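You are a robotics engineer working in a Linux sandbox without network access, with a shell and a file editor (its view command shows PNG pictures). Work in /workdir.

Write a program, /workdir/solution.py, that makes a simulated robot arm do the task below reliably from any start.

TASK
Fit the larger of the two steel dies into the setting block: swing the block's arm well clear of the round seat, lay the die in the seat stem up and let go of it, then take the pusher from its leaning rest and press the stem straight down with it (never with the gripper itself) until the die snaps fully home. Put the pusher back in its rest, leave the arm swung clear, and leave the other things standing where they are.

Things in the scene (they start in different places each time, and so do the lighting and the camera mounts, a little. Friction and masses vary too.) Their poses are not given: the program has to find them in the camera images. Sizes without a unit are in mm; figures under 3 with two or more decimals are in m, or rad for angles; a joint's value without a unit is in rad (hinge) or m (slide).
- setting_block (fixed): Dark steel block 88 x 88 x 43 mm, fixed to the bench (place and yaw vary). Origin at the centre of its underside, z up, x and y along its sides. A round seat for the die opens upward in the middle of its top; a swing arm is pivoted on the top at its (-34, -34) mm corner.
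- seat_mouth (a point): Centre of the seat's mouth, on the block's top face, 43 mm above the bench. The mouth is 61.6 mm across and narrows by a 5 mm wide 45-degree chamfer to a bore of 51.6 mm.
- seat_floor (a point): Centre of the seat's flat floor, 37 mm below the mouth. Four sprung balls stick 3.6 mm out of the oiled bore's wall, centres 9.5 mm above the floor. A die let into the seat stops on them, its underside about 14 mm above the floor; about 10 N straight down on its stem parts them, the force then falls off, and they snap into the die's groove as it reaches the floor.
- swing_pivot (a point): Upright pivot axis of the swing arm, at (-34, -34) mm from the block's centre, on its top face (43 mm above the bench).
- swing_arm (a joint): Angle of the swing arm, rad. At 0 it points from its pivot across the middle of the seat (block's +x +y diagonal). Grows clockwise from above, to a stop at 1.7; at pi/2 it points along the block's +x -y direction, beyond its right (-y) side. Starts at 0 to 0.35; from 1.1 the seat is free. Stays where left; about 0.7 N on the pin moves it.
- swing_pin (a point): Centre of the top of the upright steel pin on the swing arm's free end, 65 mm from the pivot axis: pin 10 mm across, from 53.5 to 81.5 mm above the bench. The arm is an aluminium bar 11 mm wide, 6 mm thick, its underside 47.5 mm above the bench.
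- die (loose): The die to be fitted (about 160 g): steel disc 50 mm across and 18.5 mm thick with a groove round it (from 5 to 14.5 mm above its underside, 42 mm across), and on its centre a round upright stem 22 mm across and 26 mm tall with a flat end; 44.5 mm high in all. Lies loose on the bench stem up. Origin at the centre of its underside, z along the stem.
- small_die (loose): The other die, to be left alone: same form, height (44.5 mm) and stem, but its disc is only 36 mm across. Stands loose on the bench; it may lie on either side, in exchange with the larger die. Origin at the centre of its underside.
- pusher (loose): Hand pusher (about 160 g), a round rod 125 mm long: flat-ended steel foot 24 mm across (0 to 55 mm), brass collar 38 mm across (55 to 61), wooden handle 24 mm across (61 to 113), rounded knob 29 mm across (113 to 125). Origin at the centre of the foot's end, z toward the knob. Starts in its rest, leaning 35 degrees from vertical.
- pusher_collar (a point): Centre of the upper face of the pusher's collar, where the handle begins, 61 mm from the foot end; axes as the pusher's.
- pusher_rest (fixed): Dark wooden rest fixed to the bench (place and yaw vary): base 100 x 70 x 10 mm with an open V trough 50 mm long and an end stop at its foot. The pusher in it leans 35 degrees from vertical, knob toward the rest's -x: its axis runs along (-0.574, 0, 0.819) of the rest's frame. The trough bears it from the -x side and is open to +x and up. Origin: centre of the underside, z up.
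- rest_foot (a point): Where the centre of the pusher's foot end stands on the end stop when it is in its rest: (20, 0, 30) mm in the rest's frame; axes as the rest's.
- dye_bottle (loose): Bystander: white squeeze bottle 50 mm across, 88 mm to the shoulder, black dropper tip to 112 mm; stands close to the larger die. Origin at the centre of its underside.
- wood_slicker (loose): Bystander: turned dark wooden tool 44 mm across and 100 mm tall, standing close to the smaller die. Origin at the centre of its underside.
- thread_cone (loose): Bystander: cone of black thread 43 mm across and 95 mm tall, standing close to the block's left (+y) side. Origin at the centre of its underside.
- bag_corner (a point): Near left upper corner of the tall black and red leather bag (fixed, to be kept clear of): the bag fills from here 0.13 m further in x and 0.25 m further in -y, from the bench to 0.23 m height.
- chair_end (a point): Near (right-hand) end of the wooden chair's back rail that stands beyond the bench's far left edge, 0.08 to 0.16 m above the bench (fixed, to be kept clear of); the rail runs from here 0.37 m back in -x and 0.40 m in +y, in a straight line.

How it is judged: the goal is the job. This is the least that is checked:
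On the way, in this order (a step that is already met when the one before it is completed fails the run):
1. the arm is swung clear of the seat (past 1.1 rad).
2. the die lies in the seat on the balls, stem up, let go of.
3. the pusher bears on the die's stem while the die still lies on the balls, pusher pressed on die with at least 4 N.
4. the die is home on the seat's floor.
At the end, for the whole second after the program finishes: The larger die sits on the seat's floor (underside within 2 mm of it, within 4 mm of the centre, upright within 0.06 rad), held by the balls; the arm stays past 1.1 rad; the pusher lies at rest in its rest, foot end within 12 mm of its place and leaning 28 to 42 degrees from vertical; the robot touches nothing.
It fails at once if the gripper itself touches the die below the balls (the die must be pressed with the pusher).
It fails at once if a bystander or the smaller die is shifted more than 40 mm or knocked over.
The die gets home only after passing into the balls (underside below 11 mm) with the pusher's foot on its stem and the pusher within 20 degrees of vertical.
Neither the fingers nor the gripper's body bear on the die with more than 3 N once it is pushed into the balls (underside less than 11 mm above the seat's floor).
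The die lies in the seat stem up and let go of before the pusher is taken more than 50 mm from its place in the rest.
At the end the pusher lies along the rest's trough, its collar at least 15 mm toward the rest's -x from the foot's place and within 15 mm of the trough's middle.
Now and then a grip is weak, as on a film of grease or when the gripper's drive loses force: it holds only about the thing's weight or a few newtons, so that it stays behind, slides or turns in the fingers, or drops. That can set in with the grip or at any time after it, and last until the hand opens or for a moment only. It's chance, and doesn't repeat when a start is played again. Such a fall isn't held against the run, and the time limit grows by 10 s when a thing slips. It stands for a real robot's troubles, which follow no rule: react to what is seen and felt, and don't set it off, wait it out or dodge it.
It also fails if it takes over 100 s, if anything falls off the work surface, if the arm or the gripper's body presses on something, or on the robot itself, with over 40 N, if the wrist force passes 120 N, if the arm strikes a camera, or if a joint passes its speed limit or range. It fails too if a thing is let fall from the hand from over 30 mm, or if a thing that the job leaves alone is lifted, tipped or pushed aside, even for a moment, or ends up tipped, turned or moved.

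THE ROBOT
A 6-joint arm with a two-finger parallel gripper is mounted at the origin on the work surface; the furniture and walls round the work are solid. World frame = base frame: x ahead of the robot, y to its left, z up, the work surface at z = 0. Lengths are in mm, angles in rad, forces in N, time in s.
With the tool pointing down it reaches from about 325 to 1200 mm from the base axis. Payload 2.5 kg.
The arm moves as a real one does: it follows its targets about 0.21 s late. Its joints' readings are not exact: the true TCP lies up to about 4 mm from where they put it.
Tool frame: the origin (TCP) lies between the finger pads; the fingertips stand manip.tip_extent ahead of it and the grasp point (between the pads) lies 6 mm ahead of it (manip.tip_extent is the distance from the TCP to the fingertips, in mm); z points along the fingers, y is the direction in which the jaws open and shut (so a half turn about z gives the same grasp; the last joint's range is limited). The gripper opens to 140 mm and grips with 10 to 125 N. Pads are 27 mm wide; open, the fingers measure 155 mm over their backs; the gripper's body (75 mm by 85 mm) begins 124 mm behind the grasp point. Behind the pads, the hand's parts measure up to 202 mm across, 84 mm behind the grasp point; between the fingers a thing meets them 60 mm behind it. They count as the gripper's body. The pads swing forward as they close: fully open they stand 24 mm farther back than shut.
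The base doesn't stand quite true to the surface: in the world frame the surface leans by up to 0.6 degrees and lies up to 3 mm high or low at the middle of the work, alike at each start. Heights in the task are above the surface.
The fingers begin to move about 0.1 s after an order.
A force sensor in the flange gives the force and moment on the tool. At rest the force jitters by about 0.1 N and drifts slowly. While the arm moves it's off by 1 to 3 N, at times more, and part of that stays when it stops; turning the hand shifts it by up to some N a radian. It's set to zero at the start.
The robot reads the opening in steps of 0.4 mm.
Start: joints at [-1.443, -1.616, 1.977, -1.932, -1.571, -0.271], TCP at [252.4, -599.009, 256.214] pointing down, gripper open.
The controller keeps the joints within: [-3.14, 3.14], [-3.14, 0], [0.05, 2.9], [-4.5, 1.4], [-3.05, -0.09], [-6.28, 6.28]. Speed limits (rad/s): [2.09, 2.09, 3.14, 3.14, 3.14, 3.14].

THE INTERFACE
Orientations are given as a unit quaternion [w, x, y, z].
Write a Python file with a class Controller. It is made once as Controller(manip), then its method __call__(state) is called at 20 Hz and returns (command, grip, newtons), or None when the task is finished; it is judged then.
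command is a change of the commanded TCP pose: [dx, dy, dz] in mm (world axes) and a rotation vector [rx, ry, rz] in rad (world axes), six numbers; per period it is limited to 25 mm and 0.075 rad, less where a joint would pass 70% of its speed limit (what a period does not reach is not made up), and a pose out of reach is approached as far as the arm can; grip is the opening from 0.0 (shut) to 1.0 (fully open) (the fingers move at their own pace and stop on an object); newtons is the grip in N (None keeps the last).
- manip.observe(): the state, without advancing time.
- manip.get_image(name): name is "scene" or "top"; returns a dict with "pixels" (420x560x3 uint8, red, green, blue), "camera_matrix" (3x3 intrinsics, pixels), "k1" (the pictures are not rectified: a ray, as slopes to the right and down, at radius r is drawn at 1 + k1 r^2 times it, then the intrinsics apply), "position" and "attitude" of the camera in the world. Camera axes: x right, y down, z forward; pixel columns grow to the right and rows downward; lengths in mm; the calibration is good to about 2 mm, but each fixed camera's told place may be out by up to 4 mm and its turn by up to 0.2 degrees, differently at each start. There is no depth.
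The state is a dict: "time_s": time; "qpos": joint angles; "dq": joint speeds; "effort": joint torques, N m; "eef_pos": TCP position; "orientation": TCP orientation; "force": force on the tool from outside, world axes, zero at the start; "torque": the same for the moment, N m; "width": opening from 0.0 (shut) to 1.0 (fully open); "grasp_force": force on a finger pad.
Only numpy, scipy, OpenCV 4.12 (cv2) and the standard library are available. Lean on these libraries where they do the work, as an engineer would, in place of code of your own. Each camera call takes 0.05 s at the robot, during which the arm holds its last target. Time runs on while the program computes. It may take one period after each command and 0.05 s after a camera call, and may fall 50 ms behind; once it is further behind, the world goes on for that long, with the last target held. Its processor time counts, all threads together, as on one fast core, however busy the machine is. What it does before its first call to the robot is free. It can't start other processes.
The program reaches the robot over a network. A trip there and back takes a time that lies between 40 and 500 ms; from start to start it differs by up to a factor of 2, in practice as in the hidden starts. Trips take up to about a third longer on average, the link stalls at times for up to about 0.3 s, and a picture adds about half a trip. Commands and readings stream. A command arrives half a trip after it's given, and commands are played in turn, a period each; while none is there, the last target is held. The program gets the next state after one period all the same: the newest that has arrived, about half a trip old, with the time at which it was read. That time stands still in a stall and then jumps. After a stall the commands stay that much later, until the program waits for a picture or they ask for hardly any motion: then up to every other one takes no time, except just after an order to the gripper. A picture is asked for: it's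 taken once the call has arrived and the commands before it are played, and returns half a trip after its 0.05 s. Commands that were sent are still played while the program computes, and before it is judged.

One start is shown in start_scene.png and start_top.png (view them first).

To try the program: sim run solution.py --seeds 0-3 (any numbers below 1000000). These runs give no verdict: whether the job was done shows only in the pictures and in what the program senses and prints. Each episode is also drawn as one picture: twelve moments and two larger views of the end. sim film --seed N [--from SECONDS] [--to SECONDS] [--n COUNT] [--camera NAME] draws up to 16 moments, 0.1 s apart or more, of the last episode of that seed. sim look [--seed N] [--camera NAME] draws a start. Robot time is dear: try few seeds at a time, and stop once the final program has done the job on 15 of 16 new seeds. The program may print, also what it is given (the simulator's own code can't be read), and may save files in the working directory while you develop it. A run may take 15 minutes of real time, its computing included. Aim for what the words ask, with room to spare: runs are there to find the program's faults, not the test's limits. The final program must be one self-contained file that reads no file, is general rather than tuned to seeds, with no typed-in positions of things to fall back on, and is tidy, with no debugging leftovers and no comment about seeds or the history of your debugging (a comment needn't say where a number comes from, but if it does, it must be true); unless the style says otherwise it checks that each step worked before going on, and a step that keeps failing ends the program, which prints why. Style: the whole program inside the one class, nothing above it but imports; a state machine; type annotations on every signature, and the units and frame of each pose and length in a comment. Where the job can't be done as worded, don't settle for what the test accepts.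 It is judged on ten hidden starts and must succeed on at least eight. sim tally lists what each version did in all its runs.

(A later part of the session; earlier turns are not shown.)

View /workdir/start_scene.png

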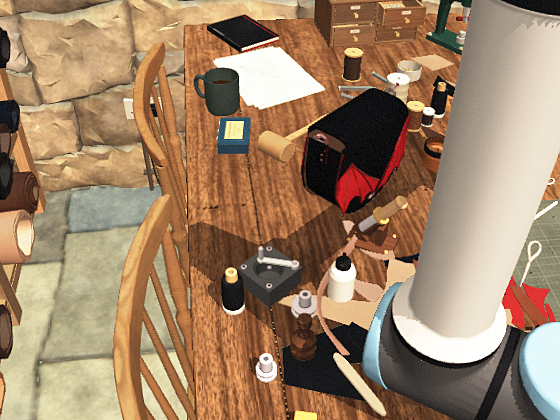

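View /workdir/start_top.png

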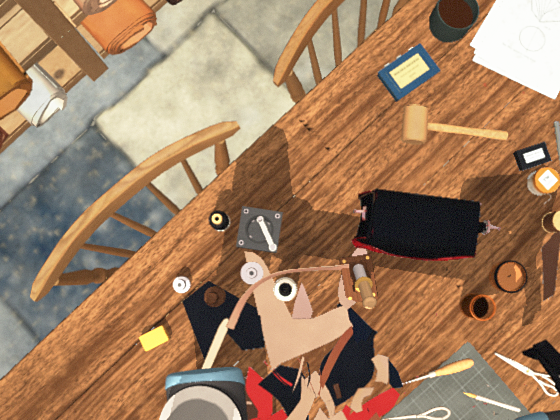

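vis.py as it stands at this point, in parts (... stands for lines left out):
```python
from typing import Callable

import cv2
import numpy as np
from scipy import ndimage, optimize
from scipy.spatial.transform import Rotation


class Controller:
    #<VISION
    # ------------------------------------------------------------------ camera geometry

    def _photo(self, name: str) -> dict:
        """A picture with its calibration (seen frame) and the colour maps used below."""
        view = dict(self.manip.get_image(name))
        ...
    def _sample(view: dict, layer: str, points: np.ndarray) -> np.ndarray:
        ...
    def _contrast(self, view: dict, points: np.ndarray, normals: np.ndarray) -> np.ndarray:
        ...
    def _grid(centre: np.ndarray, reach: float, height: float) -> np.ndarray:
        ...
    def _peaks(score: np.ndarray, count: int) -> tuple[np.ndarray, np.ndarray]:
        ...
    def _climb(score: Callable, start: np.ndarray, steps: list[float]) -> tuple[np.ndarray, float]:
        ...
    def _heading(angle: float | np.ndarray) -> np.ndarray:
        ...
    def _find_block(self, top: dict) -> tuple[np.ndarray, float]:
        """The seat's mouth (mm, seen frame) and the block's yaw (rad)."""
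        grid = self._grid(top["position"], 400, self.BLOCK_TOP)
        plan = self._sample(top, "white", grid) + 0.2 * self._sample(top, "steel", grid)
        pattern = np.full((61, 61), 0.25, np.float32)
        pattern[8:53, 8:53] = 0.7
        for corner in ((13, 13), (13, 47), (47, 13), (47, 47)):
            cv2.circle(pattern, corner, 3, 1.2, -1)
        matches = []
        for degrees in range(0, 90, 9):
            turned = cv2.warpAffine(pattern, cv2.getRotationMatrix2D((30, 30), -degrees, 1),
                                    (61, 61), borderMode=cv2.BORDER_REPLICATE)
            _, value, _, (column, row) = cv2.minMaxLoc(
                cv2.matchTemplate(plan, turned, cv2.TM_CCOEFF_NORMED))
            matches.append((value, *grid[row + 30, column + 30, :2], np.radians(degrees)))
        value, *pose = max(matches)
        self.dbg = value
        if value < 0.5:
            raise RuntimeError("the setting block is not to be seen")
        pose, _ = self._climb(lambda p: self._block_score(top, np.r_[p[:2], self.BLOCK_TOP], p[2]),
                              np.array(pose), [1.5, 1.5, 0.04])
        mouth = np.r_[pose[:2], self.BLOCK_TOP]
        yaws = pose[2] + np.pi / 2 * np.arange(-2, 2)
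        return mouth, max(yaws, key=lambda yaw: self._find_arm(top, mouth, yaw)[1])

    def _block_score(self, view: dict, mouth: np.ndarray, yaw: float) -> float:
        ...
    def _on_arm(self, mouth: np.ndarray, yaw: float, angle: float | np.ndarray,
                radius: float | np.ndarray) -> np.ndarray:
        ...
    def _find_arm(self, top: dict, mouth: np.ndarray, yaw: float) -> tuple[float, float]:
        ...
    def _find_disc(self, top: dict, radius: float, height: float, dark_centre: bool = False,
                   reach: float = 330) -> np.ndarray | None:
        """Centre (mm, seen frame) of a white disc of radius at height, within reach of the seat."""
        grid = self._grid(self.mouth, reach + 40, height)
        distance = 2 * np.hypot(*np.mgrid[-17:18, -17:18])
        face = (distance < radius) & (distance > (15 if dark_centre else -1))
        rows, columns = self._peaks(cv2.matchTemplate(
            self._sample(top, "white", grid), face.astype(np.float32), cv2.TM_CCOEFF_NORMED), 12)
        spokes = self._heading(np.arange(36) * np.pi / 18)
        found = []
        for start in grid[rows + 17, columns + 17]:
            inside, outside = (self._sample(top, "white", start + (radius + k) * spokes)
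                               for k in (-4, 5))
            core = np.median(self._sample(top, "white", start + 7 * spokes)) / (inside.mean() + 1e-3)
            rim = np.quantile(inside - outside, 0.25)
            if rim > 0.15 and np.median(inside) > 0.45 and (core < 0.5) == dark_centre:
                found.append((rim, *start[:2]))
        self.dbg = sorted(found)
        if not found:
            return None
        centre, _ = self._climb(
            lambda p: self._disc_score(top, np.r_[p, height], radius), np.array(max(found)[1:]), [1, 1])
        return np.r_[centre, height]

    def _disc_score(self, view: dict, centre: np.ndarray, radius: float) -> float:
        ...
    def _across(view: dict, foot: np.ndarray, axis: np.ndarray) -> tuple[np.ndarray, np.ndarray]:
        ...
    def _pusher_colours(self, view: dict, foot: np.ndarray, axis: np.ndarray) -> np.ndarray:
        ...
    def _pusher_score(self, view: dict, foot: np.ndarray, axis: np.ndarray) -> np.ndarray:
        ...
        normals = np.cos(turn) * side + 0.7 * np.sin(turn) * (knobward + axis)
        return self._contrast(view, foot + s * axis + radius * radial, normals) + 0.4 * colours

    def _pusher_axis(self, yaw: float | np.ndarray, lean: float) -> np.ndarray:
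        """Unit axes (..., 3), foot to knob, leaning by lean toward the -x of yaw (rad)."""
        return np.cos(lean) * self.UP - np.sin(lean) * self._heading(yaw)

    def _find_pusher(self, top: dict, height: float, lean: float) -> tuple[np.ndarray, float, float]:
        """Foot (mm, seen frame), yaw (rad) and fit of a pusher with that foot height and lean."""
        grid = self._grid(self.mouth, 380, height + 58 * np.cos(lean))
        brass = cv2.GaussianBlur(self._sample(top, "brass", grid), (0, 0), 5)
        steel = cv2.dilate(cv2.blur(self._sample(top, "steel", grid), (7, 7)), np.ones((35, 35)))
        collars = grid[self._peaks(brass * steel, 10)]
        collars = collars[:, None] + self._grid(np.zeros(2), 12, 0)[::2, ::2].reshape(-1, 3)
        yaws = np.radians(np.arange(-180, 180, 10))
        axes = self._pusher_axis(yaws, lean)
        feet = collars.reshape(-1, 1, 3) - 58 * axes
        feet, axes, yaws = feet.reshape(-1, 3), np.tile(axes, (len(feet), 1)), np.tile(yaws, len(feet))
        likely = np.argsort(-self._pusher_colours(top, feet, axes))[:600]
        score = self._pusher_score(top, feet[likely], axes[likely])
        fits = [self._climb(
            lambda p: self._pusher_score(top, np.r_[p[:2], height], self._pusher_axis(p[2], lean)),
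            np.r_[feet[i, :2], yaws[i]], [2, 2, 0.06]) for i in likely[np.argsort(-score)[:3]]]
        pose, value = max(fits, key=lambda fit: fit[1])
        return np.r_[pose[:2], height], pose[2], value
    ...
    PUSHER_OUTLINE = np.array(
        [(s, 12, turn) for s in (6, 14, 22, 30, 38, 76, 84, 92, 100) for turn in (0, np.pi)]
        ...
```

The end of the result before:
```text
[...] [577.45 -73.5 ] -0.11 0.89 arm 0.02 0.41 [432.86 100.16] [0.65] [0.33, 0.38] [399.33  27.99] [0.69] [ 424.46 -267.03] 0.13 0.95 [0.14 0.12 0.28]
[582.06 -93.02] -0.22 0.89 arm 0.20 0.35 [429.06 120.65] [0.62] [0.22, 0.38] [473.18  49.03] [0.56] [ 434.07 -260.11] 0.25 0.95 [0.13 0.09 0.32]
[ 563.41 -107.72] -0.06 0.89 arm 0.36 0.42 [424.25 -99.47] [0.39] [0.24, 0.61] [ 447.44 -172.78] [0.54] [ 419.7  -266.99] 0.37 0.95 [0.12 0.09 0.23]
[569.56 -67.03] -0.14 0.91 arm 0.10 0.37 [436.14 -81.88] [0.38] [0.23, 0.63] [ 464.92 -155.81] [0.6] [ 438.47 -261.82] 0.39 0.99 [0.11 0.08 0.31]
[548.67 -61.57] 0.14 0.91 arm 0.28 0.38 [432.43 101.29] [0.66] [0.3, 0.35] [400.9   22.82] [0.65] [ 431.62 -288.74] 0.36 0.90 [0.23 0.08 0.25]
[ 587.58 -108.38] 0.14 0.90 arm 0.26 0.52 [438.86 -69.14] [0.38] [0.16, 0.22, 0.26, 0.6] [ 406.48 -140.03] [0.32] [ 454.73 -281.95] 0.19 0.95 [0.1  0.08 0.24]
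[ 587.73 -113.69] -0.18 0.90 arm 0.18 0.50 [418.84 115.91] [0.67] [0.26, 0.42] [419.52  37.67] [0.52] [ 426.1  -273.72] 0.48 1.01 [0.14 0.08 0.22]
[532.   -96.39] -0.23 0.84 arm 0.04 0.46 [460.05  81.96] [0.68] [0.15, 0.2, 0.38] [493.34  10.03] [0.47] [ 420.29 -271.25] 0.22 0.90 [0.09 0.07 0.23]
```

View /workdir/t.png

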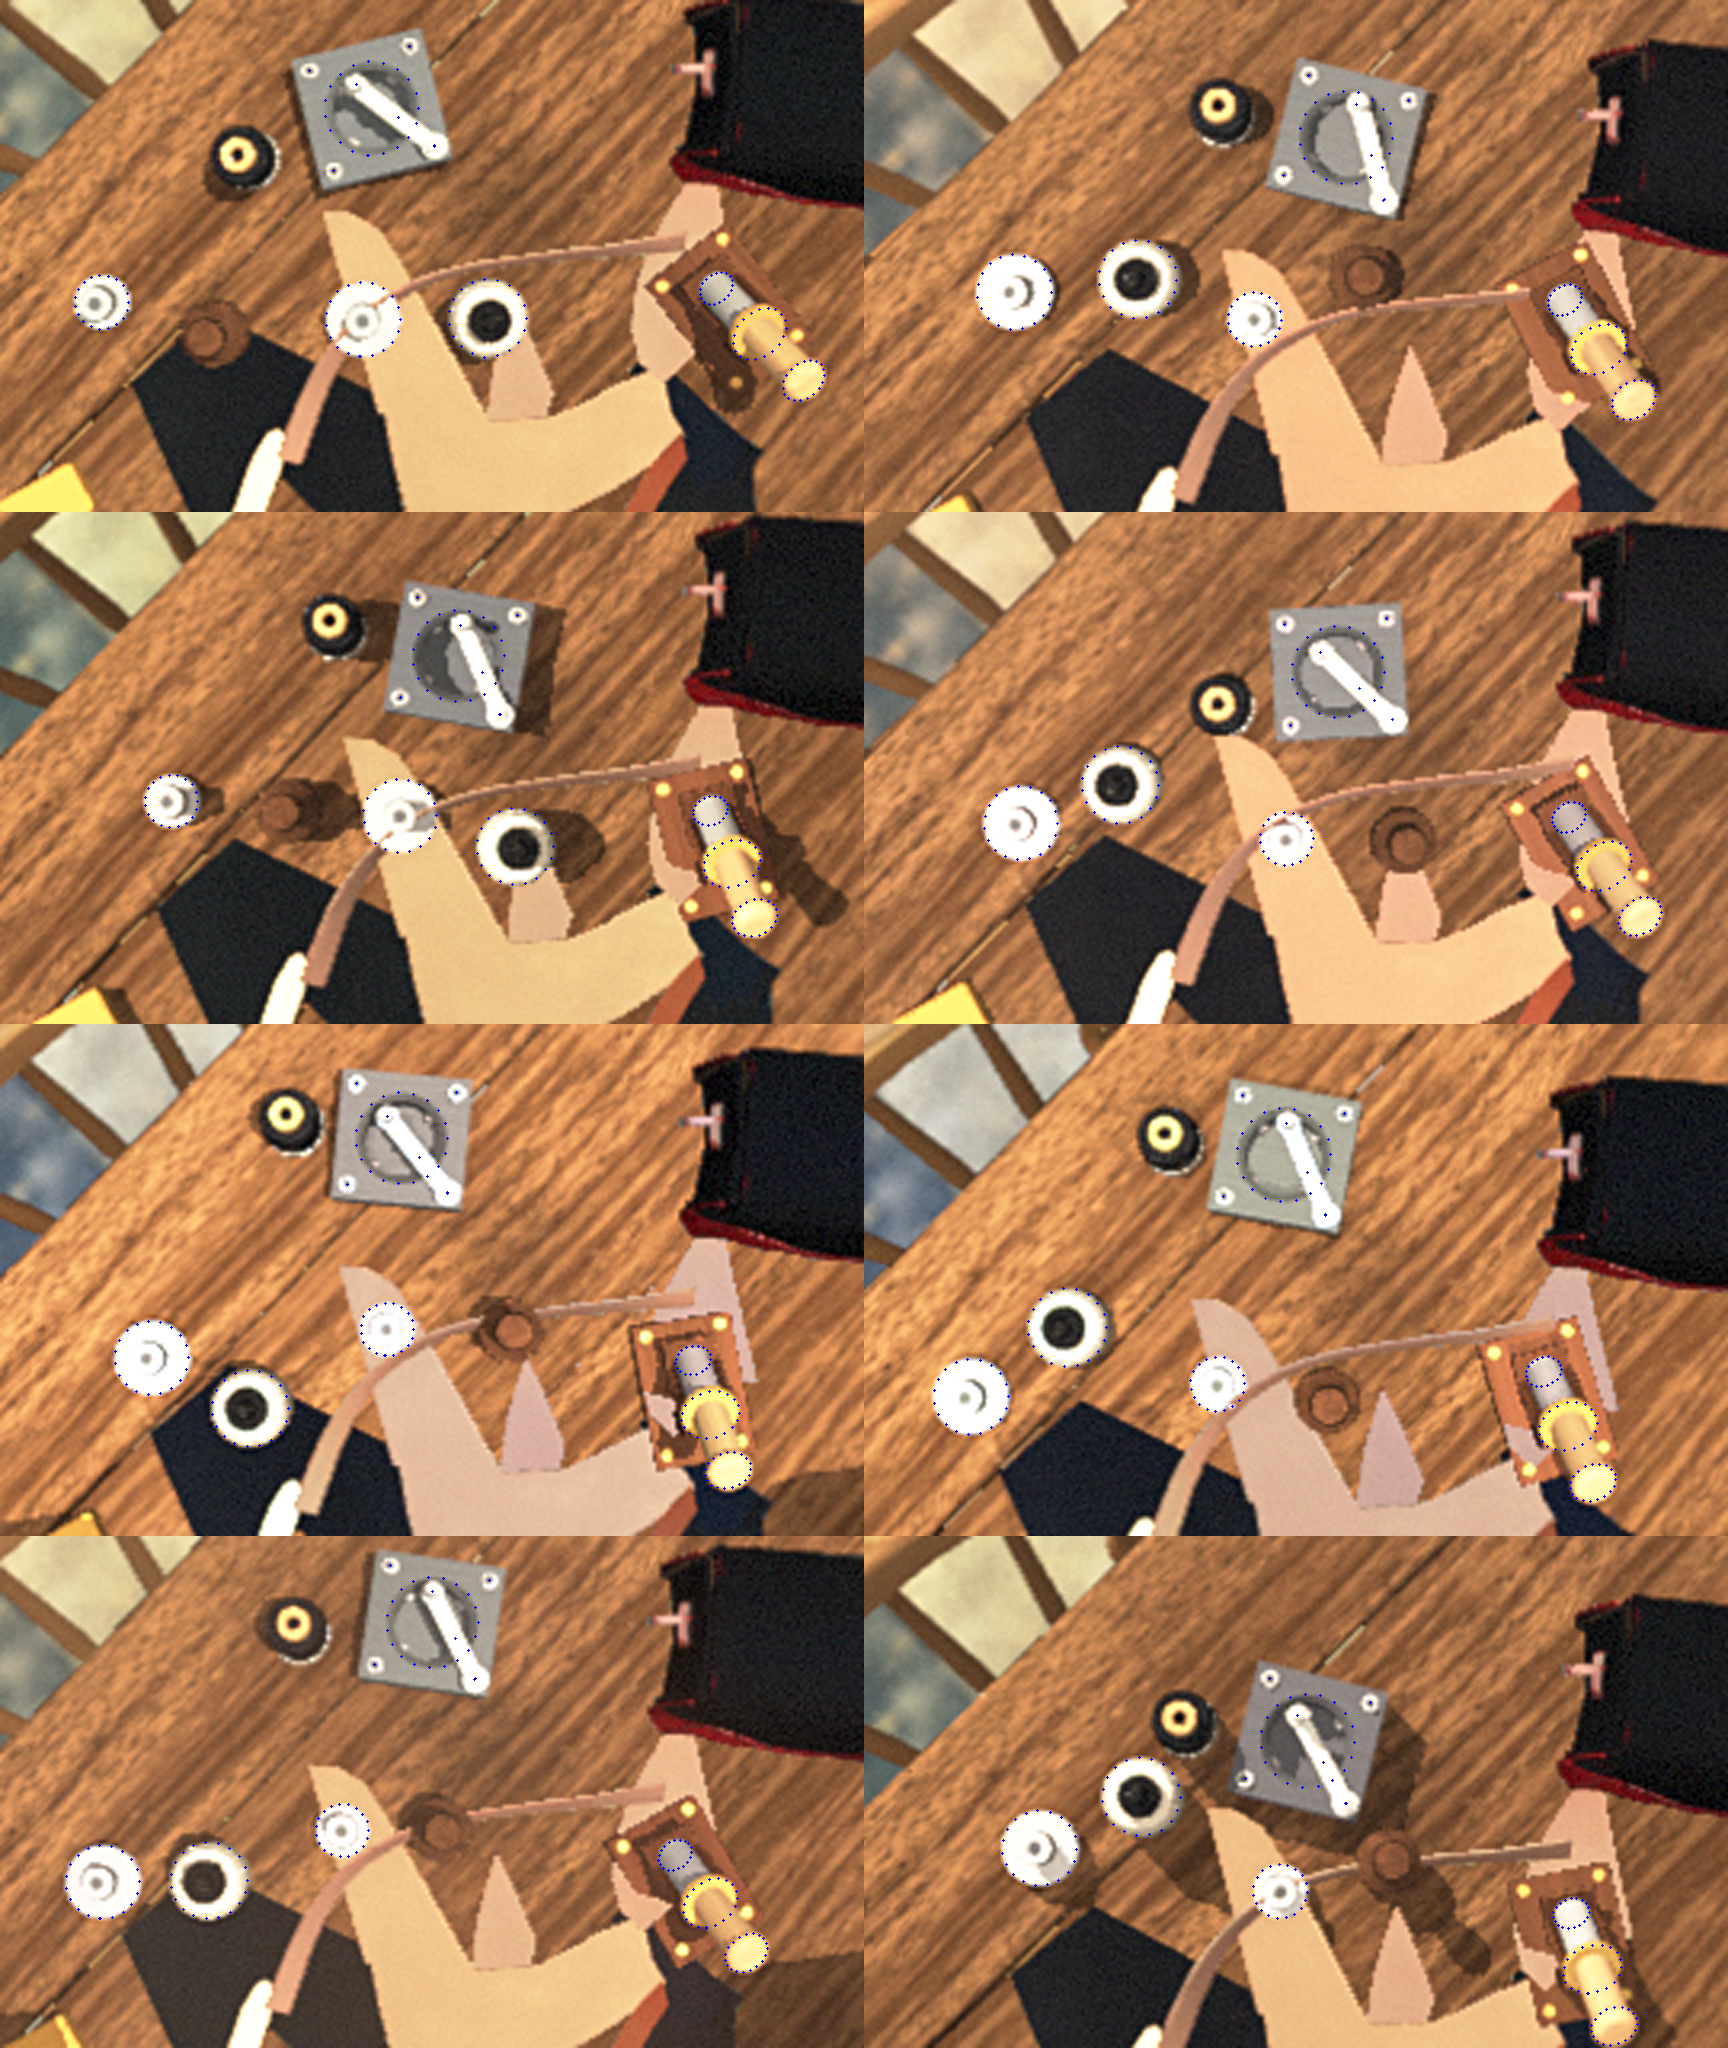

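```bash
cd /workdir; cat > head.txt <<'E'
from collections import Counter, deque
from typing import Any, Callable, Generator

import cv2
import numpy as np
from scipy import ndimage, optimize
from scipy.spatial.transform import Rotation


class Controller:
    """Fits the larger die into the setting block and presses it home with the pusher.

    A state machine: each state is a generator that yields one command per period and returns the
    name of the next state. A state whose check fails raises RuntimeError; the machine then looks
    at the scene again and carries on from what it sees, or gives up if that state keeps failing.

    Lengths are in mm, angles in rad, forces in N, times in s. There are three frames:
      robot frame: the world frame as the arm's joint readings have it;
      seen frame:  the world frame as the top camera has it, with the bench at z = 0;
      tool frame:  origin at the TCP, z along the fingers, y along the jaws' travel.
    Robot and seen frames differ by a shift of some mm, which is measured by feeling the die.
    """

    Steps = Generator[np.ndarray, None, Any]

    PERIOD = 0.05  # s
    TRIES = 3  # failures of one state that end the program
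    UP = np.array([0.0, 0.0, 1.0])
    FULL_OPENING = 140.0  # mm

    # Heights in mm above the bench (seen frame).
    BLOCK_TOP = 43.0
    ARM_TOP = 53.5
    SEAT_FLOOR = 6.0
    ON_BALLS = 20.0  # the underside of a die that lies on the balls
    PIN_PUSH = 65.0  # the fingertips as they push the swing arm's pin
    OVER_THINGS = 130.0  # clears the bystanders
    OVER_BAG = 250.0

    # The die: heights in mm above its underside, and sizes in mm.
    DISC_TOP = 18.5
    STEM_TOP = 44.5
    STEM_HOLD = 27.0  # the fingertips as they hold the stem
    DISC_RADIUS = 25.0
    STEM_WIDTH = 22.0

    # The swing arm.
    PIN_RADIUS = 65.0  # mm from the pivot
    ARM_GOAL = 1.48  # rad
    ARM_CLEAR = 1.22  # rad; the least that is accepted

    # The pusher. Its handle is held at a slant, so that the pads miss both knob and collar.
    REST_FOOT = 30.0  # mm above the bench
    REST_LEAN = np.radians(35)  # from vertical
    LYING_FOOT = 12.0  # mm above the bench, when it lies on its foot's rim and its collar
    LYING_LEAN = np.radians(82.7)  # from vertical
    HOLD_SLANT = np.radians(35)  # between the rod and the fingers
    HOLD_ALONG = 77.5  # mm from the foot, where the rod crosses the pads' middle line
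    HOLD_DEPTH = 6.0  # mm from there to the fingertips
    # Its outline: mm from the foot, radius in mm, rad round the rod from its side in the picture.
    PUSHER_OUTLINE = np.array(
        [(s, 12, turn) for s in (6, 14, 22, 30, 38, 76, 84, 92, 100) for turn in (0, np.pi)]
        + [(0, 12, turn) for turn in np.linspace(-0.6, -2.54, 5)]
        + [(55, 19, turn) for turn in np.linspace(-0.15, -2.99, 7)]
        + [(58, 19, turn) for turn in (0, 0.4, 2.74, np.pi)]
        + [(119.5, 14.5, turn) for turn in np.linspace(0.15, 2.99, 7)])

    def __init__(self, manip: Any) -> None:
        self.manip = manip
        self.tip = float(manip.tip_extent)  # mm from the TCP to the fingertips
        self.machine = self._run()
        self.readings: deque[dict] = deque(maxlen=4)  # the latest states, newest last

        self.position = np.zeros(3)  # commanded TCP, mm, robot frame
        self.attitude = Rotation.identity()  # commanded tool frame in the robot frame
        self.lookout = (self.position, self.attitude)  # start pose, out of the top camera's way
        self.opening = self.FULL_OPENING  # commanded, mm
        self.newtons = 20.0
        self.holding: str | None = None

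        self.offset = np.zeros(3)  # mm; a point in the seen frame + offset = it in the robot frame
        self.scene_shift = np.zeros(3)  # mm; moves the scene camera into the seen frame
        self.mouth: np.ndarray | None = None  # the seat's mouth, mm, seen frame
        self.block_yaw = 0.0  # rad, seen frame
        self.arm_angle = 0.0  # rad
        self.die = np.zeros(3)  # centre of its underside, mm, seen frame
        self.bottle: np.ndarray | None = None  # a point on its axis, mm, seen frame
        self.rest = (np.zeros(3), 0.0)  # the foot's place (mm, seen frame) and the rest's yaw (rad)
        self.pusher = (np.zeros(3), 0.0, 0.0)  # foot (mm, seen frame), yaw and lean (rad)
        self.held_foot = np.zeros(3)  # the held pusher's foot, mm, tool frame
        self.held_slant = self.HOLD_SLANT  # rad between the held pusher and the fingers
        self.pressed = False

    def __call__(self, state: dict) -> tuple[np.ndarray, float, float] | None:
        self.readings.append(state)
        command = next(self.machine, None)
        return None if command is None else (command, self.opening / self.FULL_OPENING, self.newtons)

    # ------------------------------------------------------------------ the state machine

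    def _run(self) -> Steps:
        states = {"look": self._look, "swing arm": self._swing_arm, "take die": self._take_die,
                  "seat die": self._seat_die, "take pusher": self._take_pusher,
                  "press": self._press, "return pusher": self._return_pusher}
        self.position, self.attitude = self.lookout = self._pose()
        failures: Counter[str] = Counter()
        state = "look"
        while state != "done":
            self._say(state)
            try:
                state = yield from states[state]()
            except RuntimeError as reason:
                failures[state] += 1
                self._say(f"'{state}' failed: {reason}")
                if failures[state] == self.TRIES:
                    self._say(f"giving up: '{state}' failed {self.TRIES} times")
                    return
                state = self._after_failure()
        self._say("done: the die is home, the arm clear and the pusher in its rest")

    def _after_failure(self) -> str:
        """The state to go on with, by what the hand holds."""
        if self.holding == "die":
            return "seat die"
        if self.holding == "pusher":
            return "return pusher" if self.pressed else "press"
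        return "look"

    def _look(self) -> Steps:
        """Takes the arm out of the way and picks the next step from what the top camera shows."""
        if np.linalg.norm(self.position - self.lookout[0]) > 1:
            yield from self._rise(self.OVER_BAG)
            yield from self._move(*self.lookout)
            yield from self._settle(3.0)
        top = self._photo("top")
        if self.mouth is None:
            self._survey(top)
        self.arm_angle, _ = self._find_arm(top, self.mouth, self.block_yaw)
        if not self._die_in_seat(top):
            disc = self._find_disc(top, self.DISC_RADIUS, self.DISC_TOP)
            if disc is None:
                raise RuntimeError("the larger die is not to be seen standing stem up")
            self.die = disc - self.DISC_TOP * self.UP
            return "swing arm" if self.arm_angle < self.ARM_CLEAR else "take die"
        if self.arm_angle < self.ARM_CLEAR:
            return "swing arm"
        return "done" if self._locate_pusher(top) and self.pressed else "take pusher"

    def _swing_arm(self) -> Steps:
        """Pushes the pin round with the side of the shut fingers.

        The hand ends with its narrow side to the block's right, where the bag stands.
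        """
        first, last = self.block_yaw - np.pi / 4 - self.arm_angle, self.block_yaw - np.pi / 2

        def path(share: float, gap: float = 0.0) -> tuple[np.ndarray, Rotation]:
            """TCP pose (mm, robot frame) gap mm behind the pin, that share of the way round."""
            push = first + share * (last - first)
            angle = self.arm_angle + share * (self.ARM_GOAL - self.arm_angle)
            pin = self._on_arm(self.mouth, self.block_yaw, angle, self.PIN_RADIUS)
            behind = pin - (13.5 + 5 + gap) * self._heading(push)  # half a pad, half the pin
            return self._tips_at(behind, self.PIN_PUSH), self._hand(push)

        self.opening = 4.0
        start, attitude = path(0.0, gap=11.0)
        yield from self._move(np.r_[start[:2], self.position[2]], attitude)
        yield from self._move(start + 40 * self.UP)
        yield from self._move(start, speed=100)
        yield from self._move(*path(0.0), speed=60)
        yield from self._follow(path, 1.8)
        yield from self._move(*path(1.0, gap=5.0))
        yield from self._rise(self.OVER_THINGS)
        if self.pressed or self.die[2] > 0:
            return "look"
        yield from self._move(self._tips_at(self.die, self.OVER_THINGS))
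        yield from self._settle(5.0)
        self.arm_angle, contrast = self._find_arm(self._photo("top"), self.mouth, self.block_yaw)
        if contrast < 0.1:
            raise RuntimeError("the swing arm is hidden from here")
        if self.arm_angle < self.ARM_CLEAR:
            raise RuntimeError(f"the swing arm stands at only {self.arm_angle:.2f} rad")
        self._say(f"the swing arm stands at {self.arm_angle:.2f} rad")
        return "take die"

    def _take_die(self) -> Steps:
        """Feels the stem from above and across two ways, which gives the offset, and lifts it."""
        toward_bottle = -np.pi / 2
        if self.bottle is not None:
            toward_bottle = np.arctan2(*(self.bottle - self.die)[1::-1])
        yaw = (toward_bottle + np.pi) % np.pi - np.pi - np.pi / 4  # both grips pass the bottle
        self.opening = 0.0
        over = self._tips_at(self.die, self.die[2] + self.STEM_TOP + 9)
        yield from self._move(np.r_[over[:2], self.position[2]], self._hand(yaw))
        yield from self._move(over)
        if not (yield from self._probe(-self.UP, 20, force=3.0, lead=3.0)):
            raise RuntimeError("the die's stem is not where it was seen")
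        self.offset[2] = self.position[2] - self.tip - self.die[2] - self.STEM_TOP
        yield from self._move(self.position + 5 * self.UP)
        yield from self._open(50.0)
        yield from self._move(self._tips_at(self.die, self.die[2] + self.STEM_HOLD), speed=80)
        error = yield from self._feel_stem()
        yield from self._open(46.0)
        yield from self._move(self.position, self._hand(yaw + np.pi / 2))
        error += yield from self._feel_stem()
        self.offset += error
        self._say(f"robot frame minus seen frame: {self.offset.round(1)} mm")
        yield from self._grip("die", self.STEM_WIDTH, 40.0)
        yield from self._move(self.position + 25 * self.UP, speed=60)
        return "seat die"

    def _seat_die(self) -> Steps:
        """Lowers the die onto the balls, giving way to the chamfer, and lets go."""
        yield from self._rise(self.OVER_THINGS + self.STEM_HOLD)
        yield from self._move(self._tips_at(self.mouth, self.OVER_THINGS + self.STEM_HOLD))
        yield from self._move(self._tips_at(self.mouth, self.BLOCK_TOP + 22 + self.STEM_HOLD))
        yield from self._move(self._tips_at(self.mouth, self.BLOCK_TOP + 3 + self.STEM_HOLD), speed=40)
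        on_balls = self._tips_at(self.mouth, self.ON_BALLS + self.STEM_HOLD)[2]  # TCP, robot frame
        for _ in range(8):
            push = yield from self._probe(-self.UP, self.position[2] - on_balls - 3, 3.5, lead=2.4)
            if push is None:
                push = yield from self._probe(-self.UP, 6, 3.0, lead=1.3, settle=False)
                break
            sideways = np.linalg.norm(push[:2])
            if sideways < 0.3 * push[2] and self.position[2] - on_balls < 17:
                break
            shift = np.r_[1.2 * push[:2] / sideways, 0.0]
            self.offset += shift
            self._say(f"giving way to the chamfer by {shift.round(1)} mm")
            yield from self._move(self.position + shift + 0.5 * self.UP)
        else:
            raise RuntimeError("the die does not go into the seat")
        self._say(f"the die stops {self.position[2] - on_balls:.1f} mm off the balls' height")
        yield from self._release(40.0)
        self.die = np.r_[self.mouth[:2], self.ON_BALLS]
        yield from self._rise(self.OVER_THINGS + 60)
        above_rest = self._tips_at(self._hold_point(*self.pusher), self.OVER_THINGS + 60)
        yield from self._move(above_rest, self._hand(self.rest[1]),
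                              bend=np.r_[above_rest[0], self.position[1:]])
        yield from self._settle(5.0)
        if not self._die_in_seat(self._photo("top")):
            raise RuntimeError("the die is not to be seen in the seat")
        return "take pusher"

    def _take_pusher(self) -> Steps:
        """Grips the pusher's handle and lifts it."""
        foot, yaw, lean = self.pusher
        attitude = self._hand(yaw, self.HOLD_SLANT - lean)
        fingers = attitude.apply(self.UP)
        hold = self._hold_point(foot, yaw, lean) + self.offset + (self.HOLD_DEPTH - self.tip) * fingers
        self.opening = 50.0
        yield from self._move(np.r_[(hold - 50 * fingers)[:2], self.position[2]], attitude)
        yield from self._move(hold - 50 * fingers)
        yield from self._move(hold, speed=80)
        yield from self._settle()
        yield from self._close_gently(23.0)
        yield from self._grip("pusher", 24.0, 60.0)
        self.held_foot = attitude.inv().apply(foot + self.offset - hold)
        self.held_slant = self.HOLD_SLANT
        yield from self._move(self.position + 30 * self.UP, speed=60)
        return "return pusher" if self.pressed else "press"

    def _press(self) -> Steps:
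        """Stands the pusher on the stem and presses until the die stands hard on the floor."""
        yield from self._carry_pusher(self.mouth, 0.0)
        stem_top = self.ON_BALLS + self.STEM_TOP
        yield from self._place_pusher(np.r_[self.mouth[:2], stem_top + 25], 0.0)
        yield from self._place_pusher(np.r_[self.mouth[:2], stem_top + 6], 0.0, speed=50)
        if (yield from self._probe(-self.UP, 30, force=3.0, lead=3.0, ease=False)) is None:
            raise RuntimeError("the pusher does not meet the stem")
        met = self._foot()[2]
        stop = yield from self._probe(-self.UP, 26, force=22.0, lead=3.5, settle=False)
        ended = self._foot()[2]
        self._say(f"met the stem {met:.1f} mm and stopped {ended:.1f} mm above the bench")
        yield from self._move(self.position + 20 * self.UP, speed=80)
        if stop is None:
            raise RuntimeError("the pusher met no firm stop")
        if ended > self.SEAT_FLOOR + self.STEM_TOP + 4:
            raise RuntimeError("the die did not go down to the floor")
        self.pressed = True
        return "return pusher"

    def _return_pusher(self) -> Steps:
        """Lays the pusher in the trough, down to the end stop, and lets go."""
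        foot, yaw = self.rest
        axis = self._pusher_axis(yaw, self.REST_LEAN)
        open_side = self._pusher_axis(yaw, self.REST_LEAN - np.pi / 2)
        near = foot + 7 * axis + 3 * open_side  # mm, seen frame
        yield from self._carry_pusher(near, self.REST_LEAN)
        yield from self._place_pusher(near + 20 * self.UP, self.REST_LEAN)
        yield from self._place_pusher(near, self.REST_LEAN, speed=50)
        way = foot - near
        yield from self._probe(way / np.linalg.norm(way), np.linalg.norm(way) + 1, 3.0, lead=2.5)
        self._say(f"letting go {np.round(self._foot() - foot, 1)} mm from the foot's place")
        yield from self._release(48.0)
        yield from self._move(self.position + 45 * self.UP, speed=100)
        return "look"

    # ------------------------------------------------------------------ handling the pusher

    def _hold_point(self, foot: np.ndarray, yaw: float, lean: float) -> np.ndarray:
        """Where the pads hold a pusher with that foot; mm, seen frame."""
        return foot + self.HOLD_ALONG * self._pusher_axis(yaw, lean)

    def _foot(self) -> np.ndarray:
        """The held pusher's foot, mm, seen frame."""
        position, attitude = self._pose()
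        return position + attitude.apply(self.held_foot) - self.offset

    def _place_pusher(self, foot: np.ndarray, lean: float, speed: float = 200,
                      bend: np.ndarray | None = None) -> Steps:
        """Brings the held pusher's foot to foot (mm, seen frame), leaning as the rest does."""
        yield from self._move(foot + self.offset, self._hand(self.rest[1], self.held_slant - lean),
                              speed, bend, self.held_foot)

    def _carry_pusher(self, goal: np.ndarray, lean: float) -> Steps:
        """Carries the pusher to above goal (mm, seen frame) and sees how it sits in the hand."""
        foot = self.position + self.attitude.apply(self.held_foot)  # mm, robot frame
        height = self.OVER_THINGS + self.offset[2]
        yield from self._move(self.position + (height - foot[2]) * self.UP, speed=200)
        # The way bends toward the robot and to its left, round the bag's corner.
        bend = np.array([min(foot[0], goal[0]), max(foot[1], goal[1]), height])
        yield from self._place_pusher(np.r_[goal[:2], self.OVER_THINGS], lean, bend=bend)
        yield from self._settle(1.0)
        self._sight_held_pusher()
        yield from self._place_pusher(np.r_[goal[:2], self.OVER_THINGS], lean)

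    def _sight_held_pusher(self) -> None:
        """Updates the pusher's pose in the hand if the scene camera shows that it has slipped."""
        scene = self._photo("scene")
        position, attitude = self._pose()
        crossing = (self.tip - self.HOLD_DEPTH) * self.UP  # mm, tool frame

        def in_hand(slip: np.ndarray) -> tuple[np.ndarray, np.ndarray]:
            """Foot (mm, tool frame) and axis for slips (..., 3): mm along, mm across, slant."""
            axis = -self._pusher_axis(np.zeros(slip.shape[:-1]), -slip[..., 2])
            across = np.cross(axis, [0.0, 1.0, 0.0])
            return (crossing - (self.HOLD_ALONG + slip[..., :1]) * axis + slip[..., 1:2] * across,
                    axis)

        def score(slip: np.ndarray) -> np.ndarray:
            foot, axis = in_hand(slip)
            return self._pusher_score(scene, position + attitude.apply(foot) - self.offset,
                                      attitude.apply(axis))

        slips = np.mgrid[-12:37:3, -9:10:3, -0.3:1.3:0.05].reshape(3, -1).T
        slip, fit = self._climb(score, slips[score(slips).argmax()], [1.5, 1.5, 0.03])
        foot, _ = in_hand(slip)
        self._say(f"in hand {slip.round(2)} fit {fit:.2f} foot moved {(foot - self.held_foot).round(1)}")
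        if fit > 0.6 and np.linalg.norm(foot - self.held_foot) > 4:
            self._say(f"the pusher's foot has slipped {np.linalg.norm(foot - self.held_foot):.0f} mm")
            self.held_foot, self.held_slant = foot, slip[2]

    # ------------------------------------------------------------------ the fingers

    def _width(self) -> float:
        """The measured opening, mm."""
        return self.readings[-1]["width"] * self.FULL_OPENING

    def _open(self, opening: float) -> Steps:
        """Opens the fingers to opening (mm)."""
        self.opening = opening
        if not (yield from self._wait(lambda: self._width() > opening - 3, 3.0)):
            raise RuntimeError("the fingers do not open")

    def _release(self, opening: float) -> Steps:
        """Lets go, opening to opening (mm)."""
        self.holding = None
        yield from self._open(opening)

    def _close_gently(self, opening: float) -> Generator[np.ndarray, None, list[dict]]:
        """Closes slowly to opening (mm); returns the states read on the way."""
        self.newtons = 10.0
        states = [self.readings[-1]]
        for _ in range(80):
            self.opening = max(opening - 1, self.opening - 1.0)
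            yield np.zeros(6)
            states.append(self.readings[-1])
            if self._width() < opening + 0.5 or states[-1]["grasp_force"] > 6:
                break
        return states

    def _feel_stem(self) -> Generator[np.ndarray, None, np.ndarray]:
        """Closes on the stem; returns how far off centre it stood (mm, robot frame).

        The first finger to touch drags the die along, which shows as a moment at the wrist. The
        opening at that instant tells the distance, and the moment's sense tells the side.
        """
        yield from self._settle()
        pad_axis, jaw_axis, _ = self.attitude.as_matrix().T
        at_rest = self._mean("torque")
        states = yield from self._close_gently(self.STEM_WIDTH)
        moments = np.array([(state["torque"] - at_rest) @ pad_axis for state in states])  # N m
        widths = np.array([state["width"] for state in states]) * self.FULL_OPENING  # mm
        touched = np.nonzero(np.abs(moments) > 0.05)[0]
        if len(touched) == 0 or touched[0] == 0:
            return np.zeros(3)
        first = touched[0]
        distance = max(0.0, (widths[first - 1:first + 1].mean() - self.STEM_WIDTH) / 2)
        return np.sign(moments[first:first + 3].sum()) * distance * jaw_axis

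    def _grip(self, thing: str, width: float, newtons: float) -> Steps:
        """Grips a thing that is width (mm) across, and checks that the grip is sound."""
        for _ in range(self.TRIES):
            self.opening, self.newtons = 0.0, newtons
            firm = yield from self._wait(
                lambda: min(state["grasp_force"] for state in self.readings) > 0.7 * newtons, 1.5)
            self._say(f"grip {self._width():.1f} mm {self.readings[-1]['grasp_force']:.1f} N")
            found = self._width()
            if firm and width - 5 < found < width + 1.5:
                self.holding = thing
                return
            yield from self._open(width + 22)
            if firm or found < width - 5:
                raise RuntimeError(f"the fingers shut to {found:.0f} mm on the {thing}")
            self._say("the grip is weak; gripping again")
            yield from self._close_gently(width)
        yield from self._open(width + 22)
        raise RuntimeError(f"the grip on the {thing} stays weak")

    # ------------------------------------------------------------------ the arm

    def _say(self, text: str) -> None:
        print(f"{self.readings[-1]['time_s']:5.1f} s  {text}")

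    def _pose(self) -> tuple[np.ndarray, Rotation]:
        """The measured TCP pose, mm, robot frame."""
        state = self.readings[-1]
        return (np.array(state["eef_pos"], float),
                Rotation.from_quat(state["orientation"], scalar_first=True))

    def _mean(self, key: str) -> np.ndarray:
        """A reading averaged over the latest states."""
        return np.mean([state[key] for state in self.readings], axis=0)

    @staticmethod
    def _hand(yaw: float, tilt: float = 0.0) -> Rotation:
        """Fingers down and tool x along yaw (rad, robot frame), the wrist tilted toward it."""
        return Rotation.from_euler("ZYX", [yaw, tilt, np.pi])

    def _tips_at(self, point: np.ndarray, height: float) -> np.ndarray:
        """The TCP (mm, robot frame) that has the tips at height over point (mm, seen frame)."""
        return np.r_[point[:2], height + self.tip] + self.offset

    def _step(self, position: np.ndarray, attitude: Rotation) -> Steps:
        """One period's command, to a TCP pose (mm, robot frame); notices a lost load."""
        command = np.r_[position - self.position, (attitude * self.attitude.inv()).as_rotvec()]
        self.position, self.attitude = np.array(position, float), attitude
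        yield command
        if self.holding and self._width() < 12:
            thing, self.holding = self.holding, None
            raise RuntimeError(f"the {thing} slipped out of the fingers")

    def _wait(self, ready: Callable[[], bool], limit: float) -> Generator[np.ndarray, None, bool]:
        """Holds still until ready, for at most limit (s); returns whether it came true."""
        for _ in range(round(limit / self.PERIOD)):
            yield from self._step(self.position, self.attitude)
            if ready():
                return True
        return False

    def _settle(self, within: float = 0.3) -> Steps:
        """Waits until the TCP is within that many mm of its target."""
        def arrived() -> bool:
            position, attitude = self._pose()
            turn = (attitude * self.attitude.inv()).magnitude()
            return np.linalg.norm(position - self.position) + 100 * turn < within

        if not (yield from self._wait(arrived, 2.5)):
            position, attitude = self._pose()
            if np.linalg.norm(position - self.position) > 2:
                self.position, self.attitude = position, attitude
                raise RuntimeError("the arm does not reach its target")

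    def _follow(self, path: Callable[[float], tuple[np.ndarray, Rotation]], duration: float) -> Steps:
        """Follows TCP poses (mm, robot frame) from path(0) to path(1); stops at a collision."""
        before = self._mean("force")
        for time in np.linspace(0, 1, int(np.ceil(duration / self.PERIOD)) + 1)[1:]:
            yield from self._step(*path(time * time * (3 - 2 * time)))
            if np.linalg.norm(self.readings[-1]["force"] - before) > 40:
                back = self._pose()[0] - self.position
                count = int(np.linalg.norm(back) / 20) + 1
                for _ in range(count):
                    yield from self._step(self.position + back / count, self.attitude)
                raise RuntimeError("the hand ran into something")

    def _move(self, goal: np.ndarray, attitude: Rotation | None = None, speed: float = 260,
              bend: np.ndarray | None = None, point: np.ndarray = np.zeros(3)) -> Steps:
        """Moves point (mm, tool frame) to goal (mm, robot frame) at a mean speed in mm/s.

        The way is straight, or a curve drawn toward bend (mm, robot frame).
        """
        first = self.attitude
        turn = ((first if attitude is None else attitude) * first.inv()).as_rotvec()
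        start = self.position + first.apply(point)
        bend = (start + goal) / 2 if bend is None else bend
        length = np.linalg.norm(bend - start) + np.linalg.norm(goal - bend)

        def path(share: float) -> tuple[np.ndarray, Rotation]:
            turned = Rotation.from_rotvec(share * turn) * first
            place = (1 - share) ** 2 * start + 2 * share * (1 - share) * bend + share ** 2 * goal
            return place - turned.apply(point), turned

        yield from self._follow(path, max(length / speed, np.sqrt(length / 200),
                                          np.linalg.norm(turn) / 0.9, self.PERIOD))

    def _rise(self, height: float) -> Steps:
        """Lifts the fingertips straight up to at least height (mm, seen frame)."""
        lift = height + self.tip + self.offset[2] - self.position[2]
        yield from self._move(self.position + max(lift, 0.0) * self.UP)

    def _probe(self, direction: np.ndarray, distance: float, force: float, lead: float,
               settle: bool = True, ease: bool = True) -> Generator[np.ndarray, None, np.ndarray | None]:
        """Advances up to distance (mm) along direction (robot frame) until force (N) resists.

        The target never runs more than lead (mm) ahead of the measured TCP, which bounds the force
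        however late the readings come. Returns the force met (robot frame), or None.
        """
        if settle:
            yield from self._settle()
            self.tare = self._mean("force")
        start = self.position
        for _ in range(round(20 / self.PERIOD)):
            reached = (self._pose()[0] - start) @ direction
            push = self.readings[-1]["force"] - self.tare
            if -push @ direction > force:
                if ease:
                    yield from self._step(start + (reached - 0.3) * direction, self.attitude)
                return push
            if reached > distance - lead and (self.position - start) @ direction > distance - 0.01:
                return None
            ahead = min(reached + lead, distance, (self.position - start) @ direction + 0.6)
            yield from self._step(start + ahead * direction, self.attitude)
        raise RuntimeError("the arm does not advance")

    # ------------------------------------------------------------------ reading the scene

    def _survey(self, top: dict) -> None:
        """Finds what stays put, and aligns the scene camera with the top camera."""
        mouth, self.block_yaw = self._find_block(top)
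        foot, yaw, fit = self._find_pusher(top, mouth, self.REST_FOOT, self.REST_LEAN)
        if fit < 0.7:
            raise RuntimeError("the pusher is not to be seen in its rest")
        self.mouth, self.rest, self.pusher = mouth, (foot, yaw), (foot, yaw, self.REST_LEAN)
        self.bottle = self._find_disc(top, 25.0, 75.0, dark_centre=True)

        scene = self._photo("scene")
        axis = self._pusher_axis(yaw, self.REST_LEAN)

        def score(shift: np.ndarray) -> float:
            """Fit of block and pusher, the camera shifted by (right, down) mm."""
            moved = scene["axes"][:, :2] @ shift
            return (self._block_score(scene, mouth - moved, self.block_yaw)
                    + self._pusher_score(scene, foot - moved, axis))

        coarse = max(np.mgrid[-15:16:3, -15:16:3].reshape(2, -1).T, key=score)
        self.scene_shift = scene["axes"][:, :2] @ self._climb(score, coarse, [1.5, 1.5])[0]

    def _die_in_seat(self, top: dict) -> bool:
        disc = self._find_disc(top, self.DISC_RADIUS, self.ON_BALLS + self.DISC_TOP, reach=20)
        return disc is not None and np.linalg.norm((disc - self.mouth)[:2]) < 3

    def _locate_pusher(self, top: dict) -> bool:
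        """Updates the pusher's pose; returns whether it is in its rest."""
        foot, yaw, fit = self._find_pusher(top, self.mouth, self.REST_FOOT, self.REST_LEAN)
        self._say(f"pusher {(foot - self.rest[0]).round(1)} {yaw - self.rest[1]:.2f} fit {fit:.2f}")
        if fit > 0.7 and np.linalg.norm(foot - self.rest[0]) < 6 and abs(yaw - self.rest[1]) < 0.12:
            self.pusher = (*self.rest, self.REST_LEAN)
            return True
        foot, yaw, fit = self._find_pusher(top, self.mouth, self.LYING_FOOT, self.LYING_LEAN)
        if fit < 0.7:
            raise RuntimeError("the pusher is neither in its rest nor to be seen on the bench")
        self.pusher = (foot, yaw, self.LYING_LEAN)
        return False

E
python3 - <<'E'
v=open('vis.py').read(); v=v[v.index('#<VISION')+9:v.index('    #VISION>')]
v=v.replace("        self.dbg = value\n","").replace("        self.dbg = sorted(found)\n","")
v=v.replace("top: dict, height: float, lean: float) -> tuple[np.ndarray, float, float]:","top: dict, near: np.ndarray, height: float,\n                     lean: float) -> tuple[np.ndarray, float, float]:").replace("self._grid(self.mouth, 380","self._grid(near, 380")
h=open('head.txt').read().replace('if not (yield from self._probe(-self.UP, 20, force=3.0, lead=3.0)):','if (yield from self._probe(-self.UP, 20, force=3.0, lead=3.0)) is None:')
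open('solution.py','w').write(h+v)
E
cat > mkdev.py <<'E'
# dev.py = solution.py + a logging wrapper (+ optional fault injection file)
import sys
s=open('solution.py').read().replace('class Controller:','class Base:')
s+='''

import pickle, os, time
class Spy:
    def __init__(s,m,o): s.m=m; s.o=o; s.tip_extent=m.tip_extent
    def get_image(s,n):
        im=s.m.get_image(n); o=s.o
        o.ims.append((n,o.readings[-1],im,{k:getattr(o,k) for k in ('mouth','block_yaw','rest','scene_shift','held_foot','held_slant','holding')}|{'offset':o.offset.copy()}))
        return im
class Controller(Base):
    def __init__(s,m):
        s.ims=[]; s.log=[]; s.tag=''; s.name='logs/%d_%d.pkl'%(time.time(),os.getpid()); s.f=open(s.name,'wb'); s.n=0
        print(s.name); super().__init__(Spy(m,s))
    def _say(s,t): s.tag=t; super()._say(t)
    def __call__(s,st):
        r=super().__call__(st)
        pickle.dump(('s',dict(st,cmd=s.position.copy(),open=s.opening,tag=s.tag)),s.f)
        for i in s.ims[s.n:]: pickle.dump(('i',i),s.f)
        s.n=len(s.ims); s.f.flush()
        return r
'''
if len(sys.argv)>1: s+=open(sys.argv[1]).read()
open('dev.py','w').write(s)
E
cat >> lib.py <<'E'
np.set_printoptions(precision=2,suppress=True,linewidth=200)
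def rd(n):
    f=open(n,'rb');L=[];I=[]
    while True:
        try:k,v=pickle.load(f)
        except Exception: return L,I
        (L if k=='s' else I).append(v)
def show(L,t0,t1,k=1):
    for l in [l for l in L if t0<=l['time_s']<=t1][::k]: print('%.2f'%l['time_s'],l['eef_pos'],l['cmd']-l['eef_pos'],l['force'].round(1),(l['torque']*1000).astype(int),'%.1f %.1f %.1f'%(l['open'],l['width']*140,l['grasp_force']),l['tag'][:14])
E
mkdir -p logs; python3 mkdev.py; sim run dev.py --seeds 0-1
```

```text
seed 0: stopped at 52.13 s: the program stopped with an error, or used up its computing time (52.13 s, 0.67 s of it while the program computed)
  peaks (forces smoothed over 0.04 s; joint_speed as a share of its limit): {'wrist_N': 33.25, 'joint_speed': 0.58}
  printed:
    Traceback (most recent call last):
      File "/workdir/dev.py", line 787, in __call__
        r=super().__call__(st)
      File "/workdir/dev.py", line 96, in __call__
        command = next(self.machine, None)
      File "/workdir/dev.py", line 111, in _run
        state = yield from states[state]()
                ^^^^^^^^^^^^^^^^^^^^^^^^^^
      File "/workdir/dev.py", line 264, in _press
        yield from self._carry_pusher(self.mouth, 0.0)
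      File "/workdir/dev.py", line 324, in _carry_pusher
        self._sight_held_pusher()
        ~~~~~~~~~~~~~~~~~~~~~~~^^
      File "/workdir/dev.py", line 346, in _sight_held_pusher
        slip, fit = self._climb(score, slips[score(slips).argmax()], [1.5, 1.5, 0.03])
                                             ~~~~~^^^^^^^
      File "/workdir/dev.py", line 341, in score
        foot, axis = in_hand(slip)
                     ~~~~~~~^^^^^^
      File "/workdir/dev.py", line 335, in in_hand
        axis = -self._pusher_axis(np.zeros(slip.shape[:-1]), -slip[..., 2])
                ~~~~~~~~~~~~~~~~~^^^^^^^^^^^^^^^^^^^^^^^^^^^^^^^^^^^^^^^^^^
      File "/workdir/dev.py", line 751, in _pusher_axis
        return np.cos(lean) * self.UP - np.sin(lean) * self._heading(yaw)
               ~~~~~~~~~~~~~^~~~~~~~~
    ValueError: operands could not be broadcast together with shapes (3808,) (3,) 
    logs/1799217326_1287.pkl
      0.0 s  look
      0.0 s  swing arm
      9.1 s  the swing arm stands at 1.38 rad
      9.1 s  take die
     20.1 s  robot frame minus seen frame: [ 2.8  2.8 -2. ] mm
     20.5 s  grip 19.0 mm 39.3 N
     21.0 s  seat die
     25.5 s  giving way to the chamfer by [-1.2  0.2  0. ] mm
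     26.4 s  giving way to the chamfer by [-0.8 -0.9  0. ] mm
     27.6 s  giving way to the chamfer by [-0.9  0.8  0. ] mm
     28.7 s  giving way to the chamfer by [-1.2  0.1  0. ] mm
     29.7 s  giving way to the chamfer by [-1.  -0.6  0. ] mm
     30.9 s  giving way to the chamfer by [-0.6 -1.   0. ] mm
     32.1 s  giving way to the chamfer by [-0.6 -1.1  0. ] mm
     33.3 s  giving way to the chamfer by [-0.6 -1.1  0. ] mm
     33.4 s  'seat die' failed: the die does not go into the seat
     33.4 s  seat die
     37.4 s  giving way to the chamfer by [-0.2 -1.2  0. ] mm
     41.7 s  the die stops -0.8 mm off the balls' height
     44.7 s  take pusher
     48.8 s  grip 20.5 mm 59.2 N
     49.3 s  press
seed 1: stopped at 59.62 s: the program stopped with an error, or used up its computing time (59.62 s, 0.34 s of it while the program computed)
  peaks (forces smoothed over 0.04 s; joint_speed as a share of its limit): {'wrist_N': 27.47, 'joint_speed': 0.6}
  printed:
    Traceback (most recent call last):
      File "/workdir/dev.py", line 787, in __call__
        r=super().__call__(st)
      File "/workdir/dev.py", line 96, in __call__
        command = next(self.machine, None)
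      File "/workdir/dev.py", line 111, in _run
        state = yield from states[state]()
                ^^^^^^^^^^^^^^^^^^^^^^^^^^
      File "/workdir/dev.py", line 264, in _press
        yield from self._carry_pusher(self.mouth, 0.0)
      File "/workdir/dev.py", line 324, in _carry_pusher
        self._sight_held_pusher()
        ~~~~~~~~~~~~~~~~~~~~~~~^^
      File "/workdir/dev.py", line 346, in _sight_held_pusher
        slip, fit = self._climb(score, slips[score(slips).argmax()], [1.5, 1.5, 0.03])
                                             ~~~~~^^^^^^^
      File "/workdir/dev.py", line 341, in score
        foot, axis = in_hand(slip)
                     ~~~~~~~^^^^^^
      File "/workdir/dev.py", line 335, in in_hand
        axis = -self._pusher_axis(np.zeros(slip.shape[:-1]), -slip[..., 2])
                ~~~~~~~~~~~~~~~~~^^^^^^^^^^^^^^^^^^^^^^^^^^^^^^^^^^^^^^^^^^
      File "/workdir/dev.py", line 751, in _pusher_axis
        return np.cos(lean) * self.UP - np.sin(lean) * self._heading(yaw)
               ~~~~~~~~~~~~~^~~~~~~~~
    ValueError: operands could not be broadcast together with shapes (3808,) (3,) 
    logs/1799217326_1286.pkl
      0.0 s  look
      0.0 s  swing arm
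      8.7 s  the swing arm stands at 1.32 rad
      8.7 s  take die
     20.8 s  robot frame minus seen frame: [-4.7 -0.8 -3.1] mm
     21.2 s  grip 19.0 mm 39.4 N
     21.7 s  seat die
     25.7 s  giving way to the chamfer by [-0.7 -1.   0. ] mm
     27.0 s  giving way to the chamfer by [-0.5 -1.1  0. ] mm
     28.0 s  giving way to the chamfer by [-0.5 -1.1  0. ] mm
     29.2 s  giving way to the chamfer by [0.9 0.8 0. ] mm
     30.4 s  giving way to the chamfer by [ 0.4 -1.1  0. ] mm
     31.7 s  giving way to the chamfer by [-0.6 -1.   0. ] mm
     32.8 s  giving way to the chamfer by [ 0.2 -1.2  0. ] mm
     34.0 s  giving way to the chamfer by [-0.5 -1.1  0. ] mm
     34.1 s  'seat die' failed: the die does not go into the seat
     34.1 s  seat die
     37.2 s  giving way to the chamfer by [ 1.2 -0.3  0. ] mm
     38.4 s  giving way to the chamfer by [ 0.9 -0.8  0. ] mm
     39.8 s  giving way to the chamfer by [1.1 0.5 0. ] mm
     41.2 s  giving way to the chamfer by [1.2 0.3 0. ] mm
     42.5 s  giving way to the chamfer by [1.1 0.5 0. ] mm
     43.9 s  giving way to the chamfer by [1.2 0.1 0. ] mm
     48.5 s  the die stops 0.8 mm off the balls' height
     51.7 s  take pusher
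     55.9 s  grip 20.5 mm 58.8 N
     56.4 s  press
seed 0 drawn, picture: /workdir/pics/film_16_0.png
seed 1 drawn, picture: /workdir/pics/film_16_1.png
2 run
```

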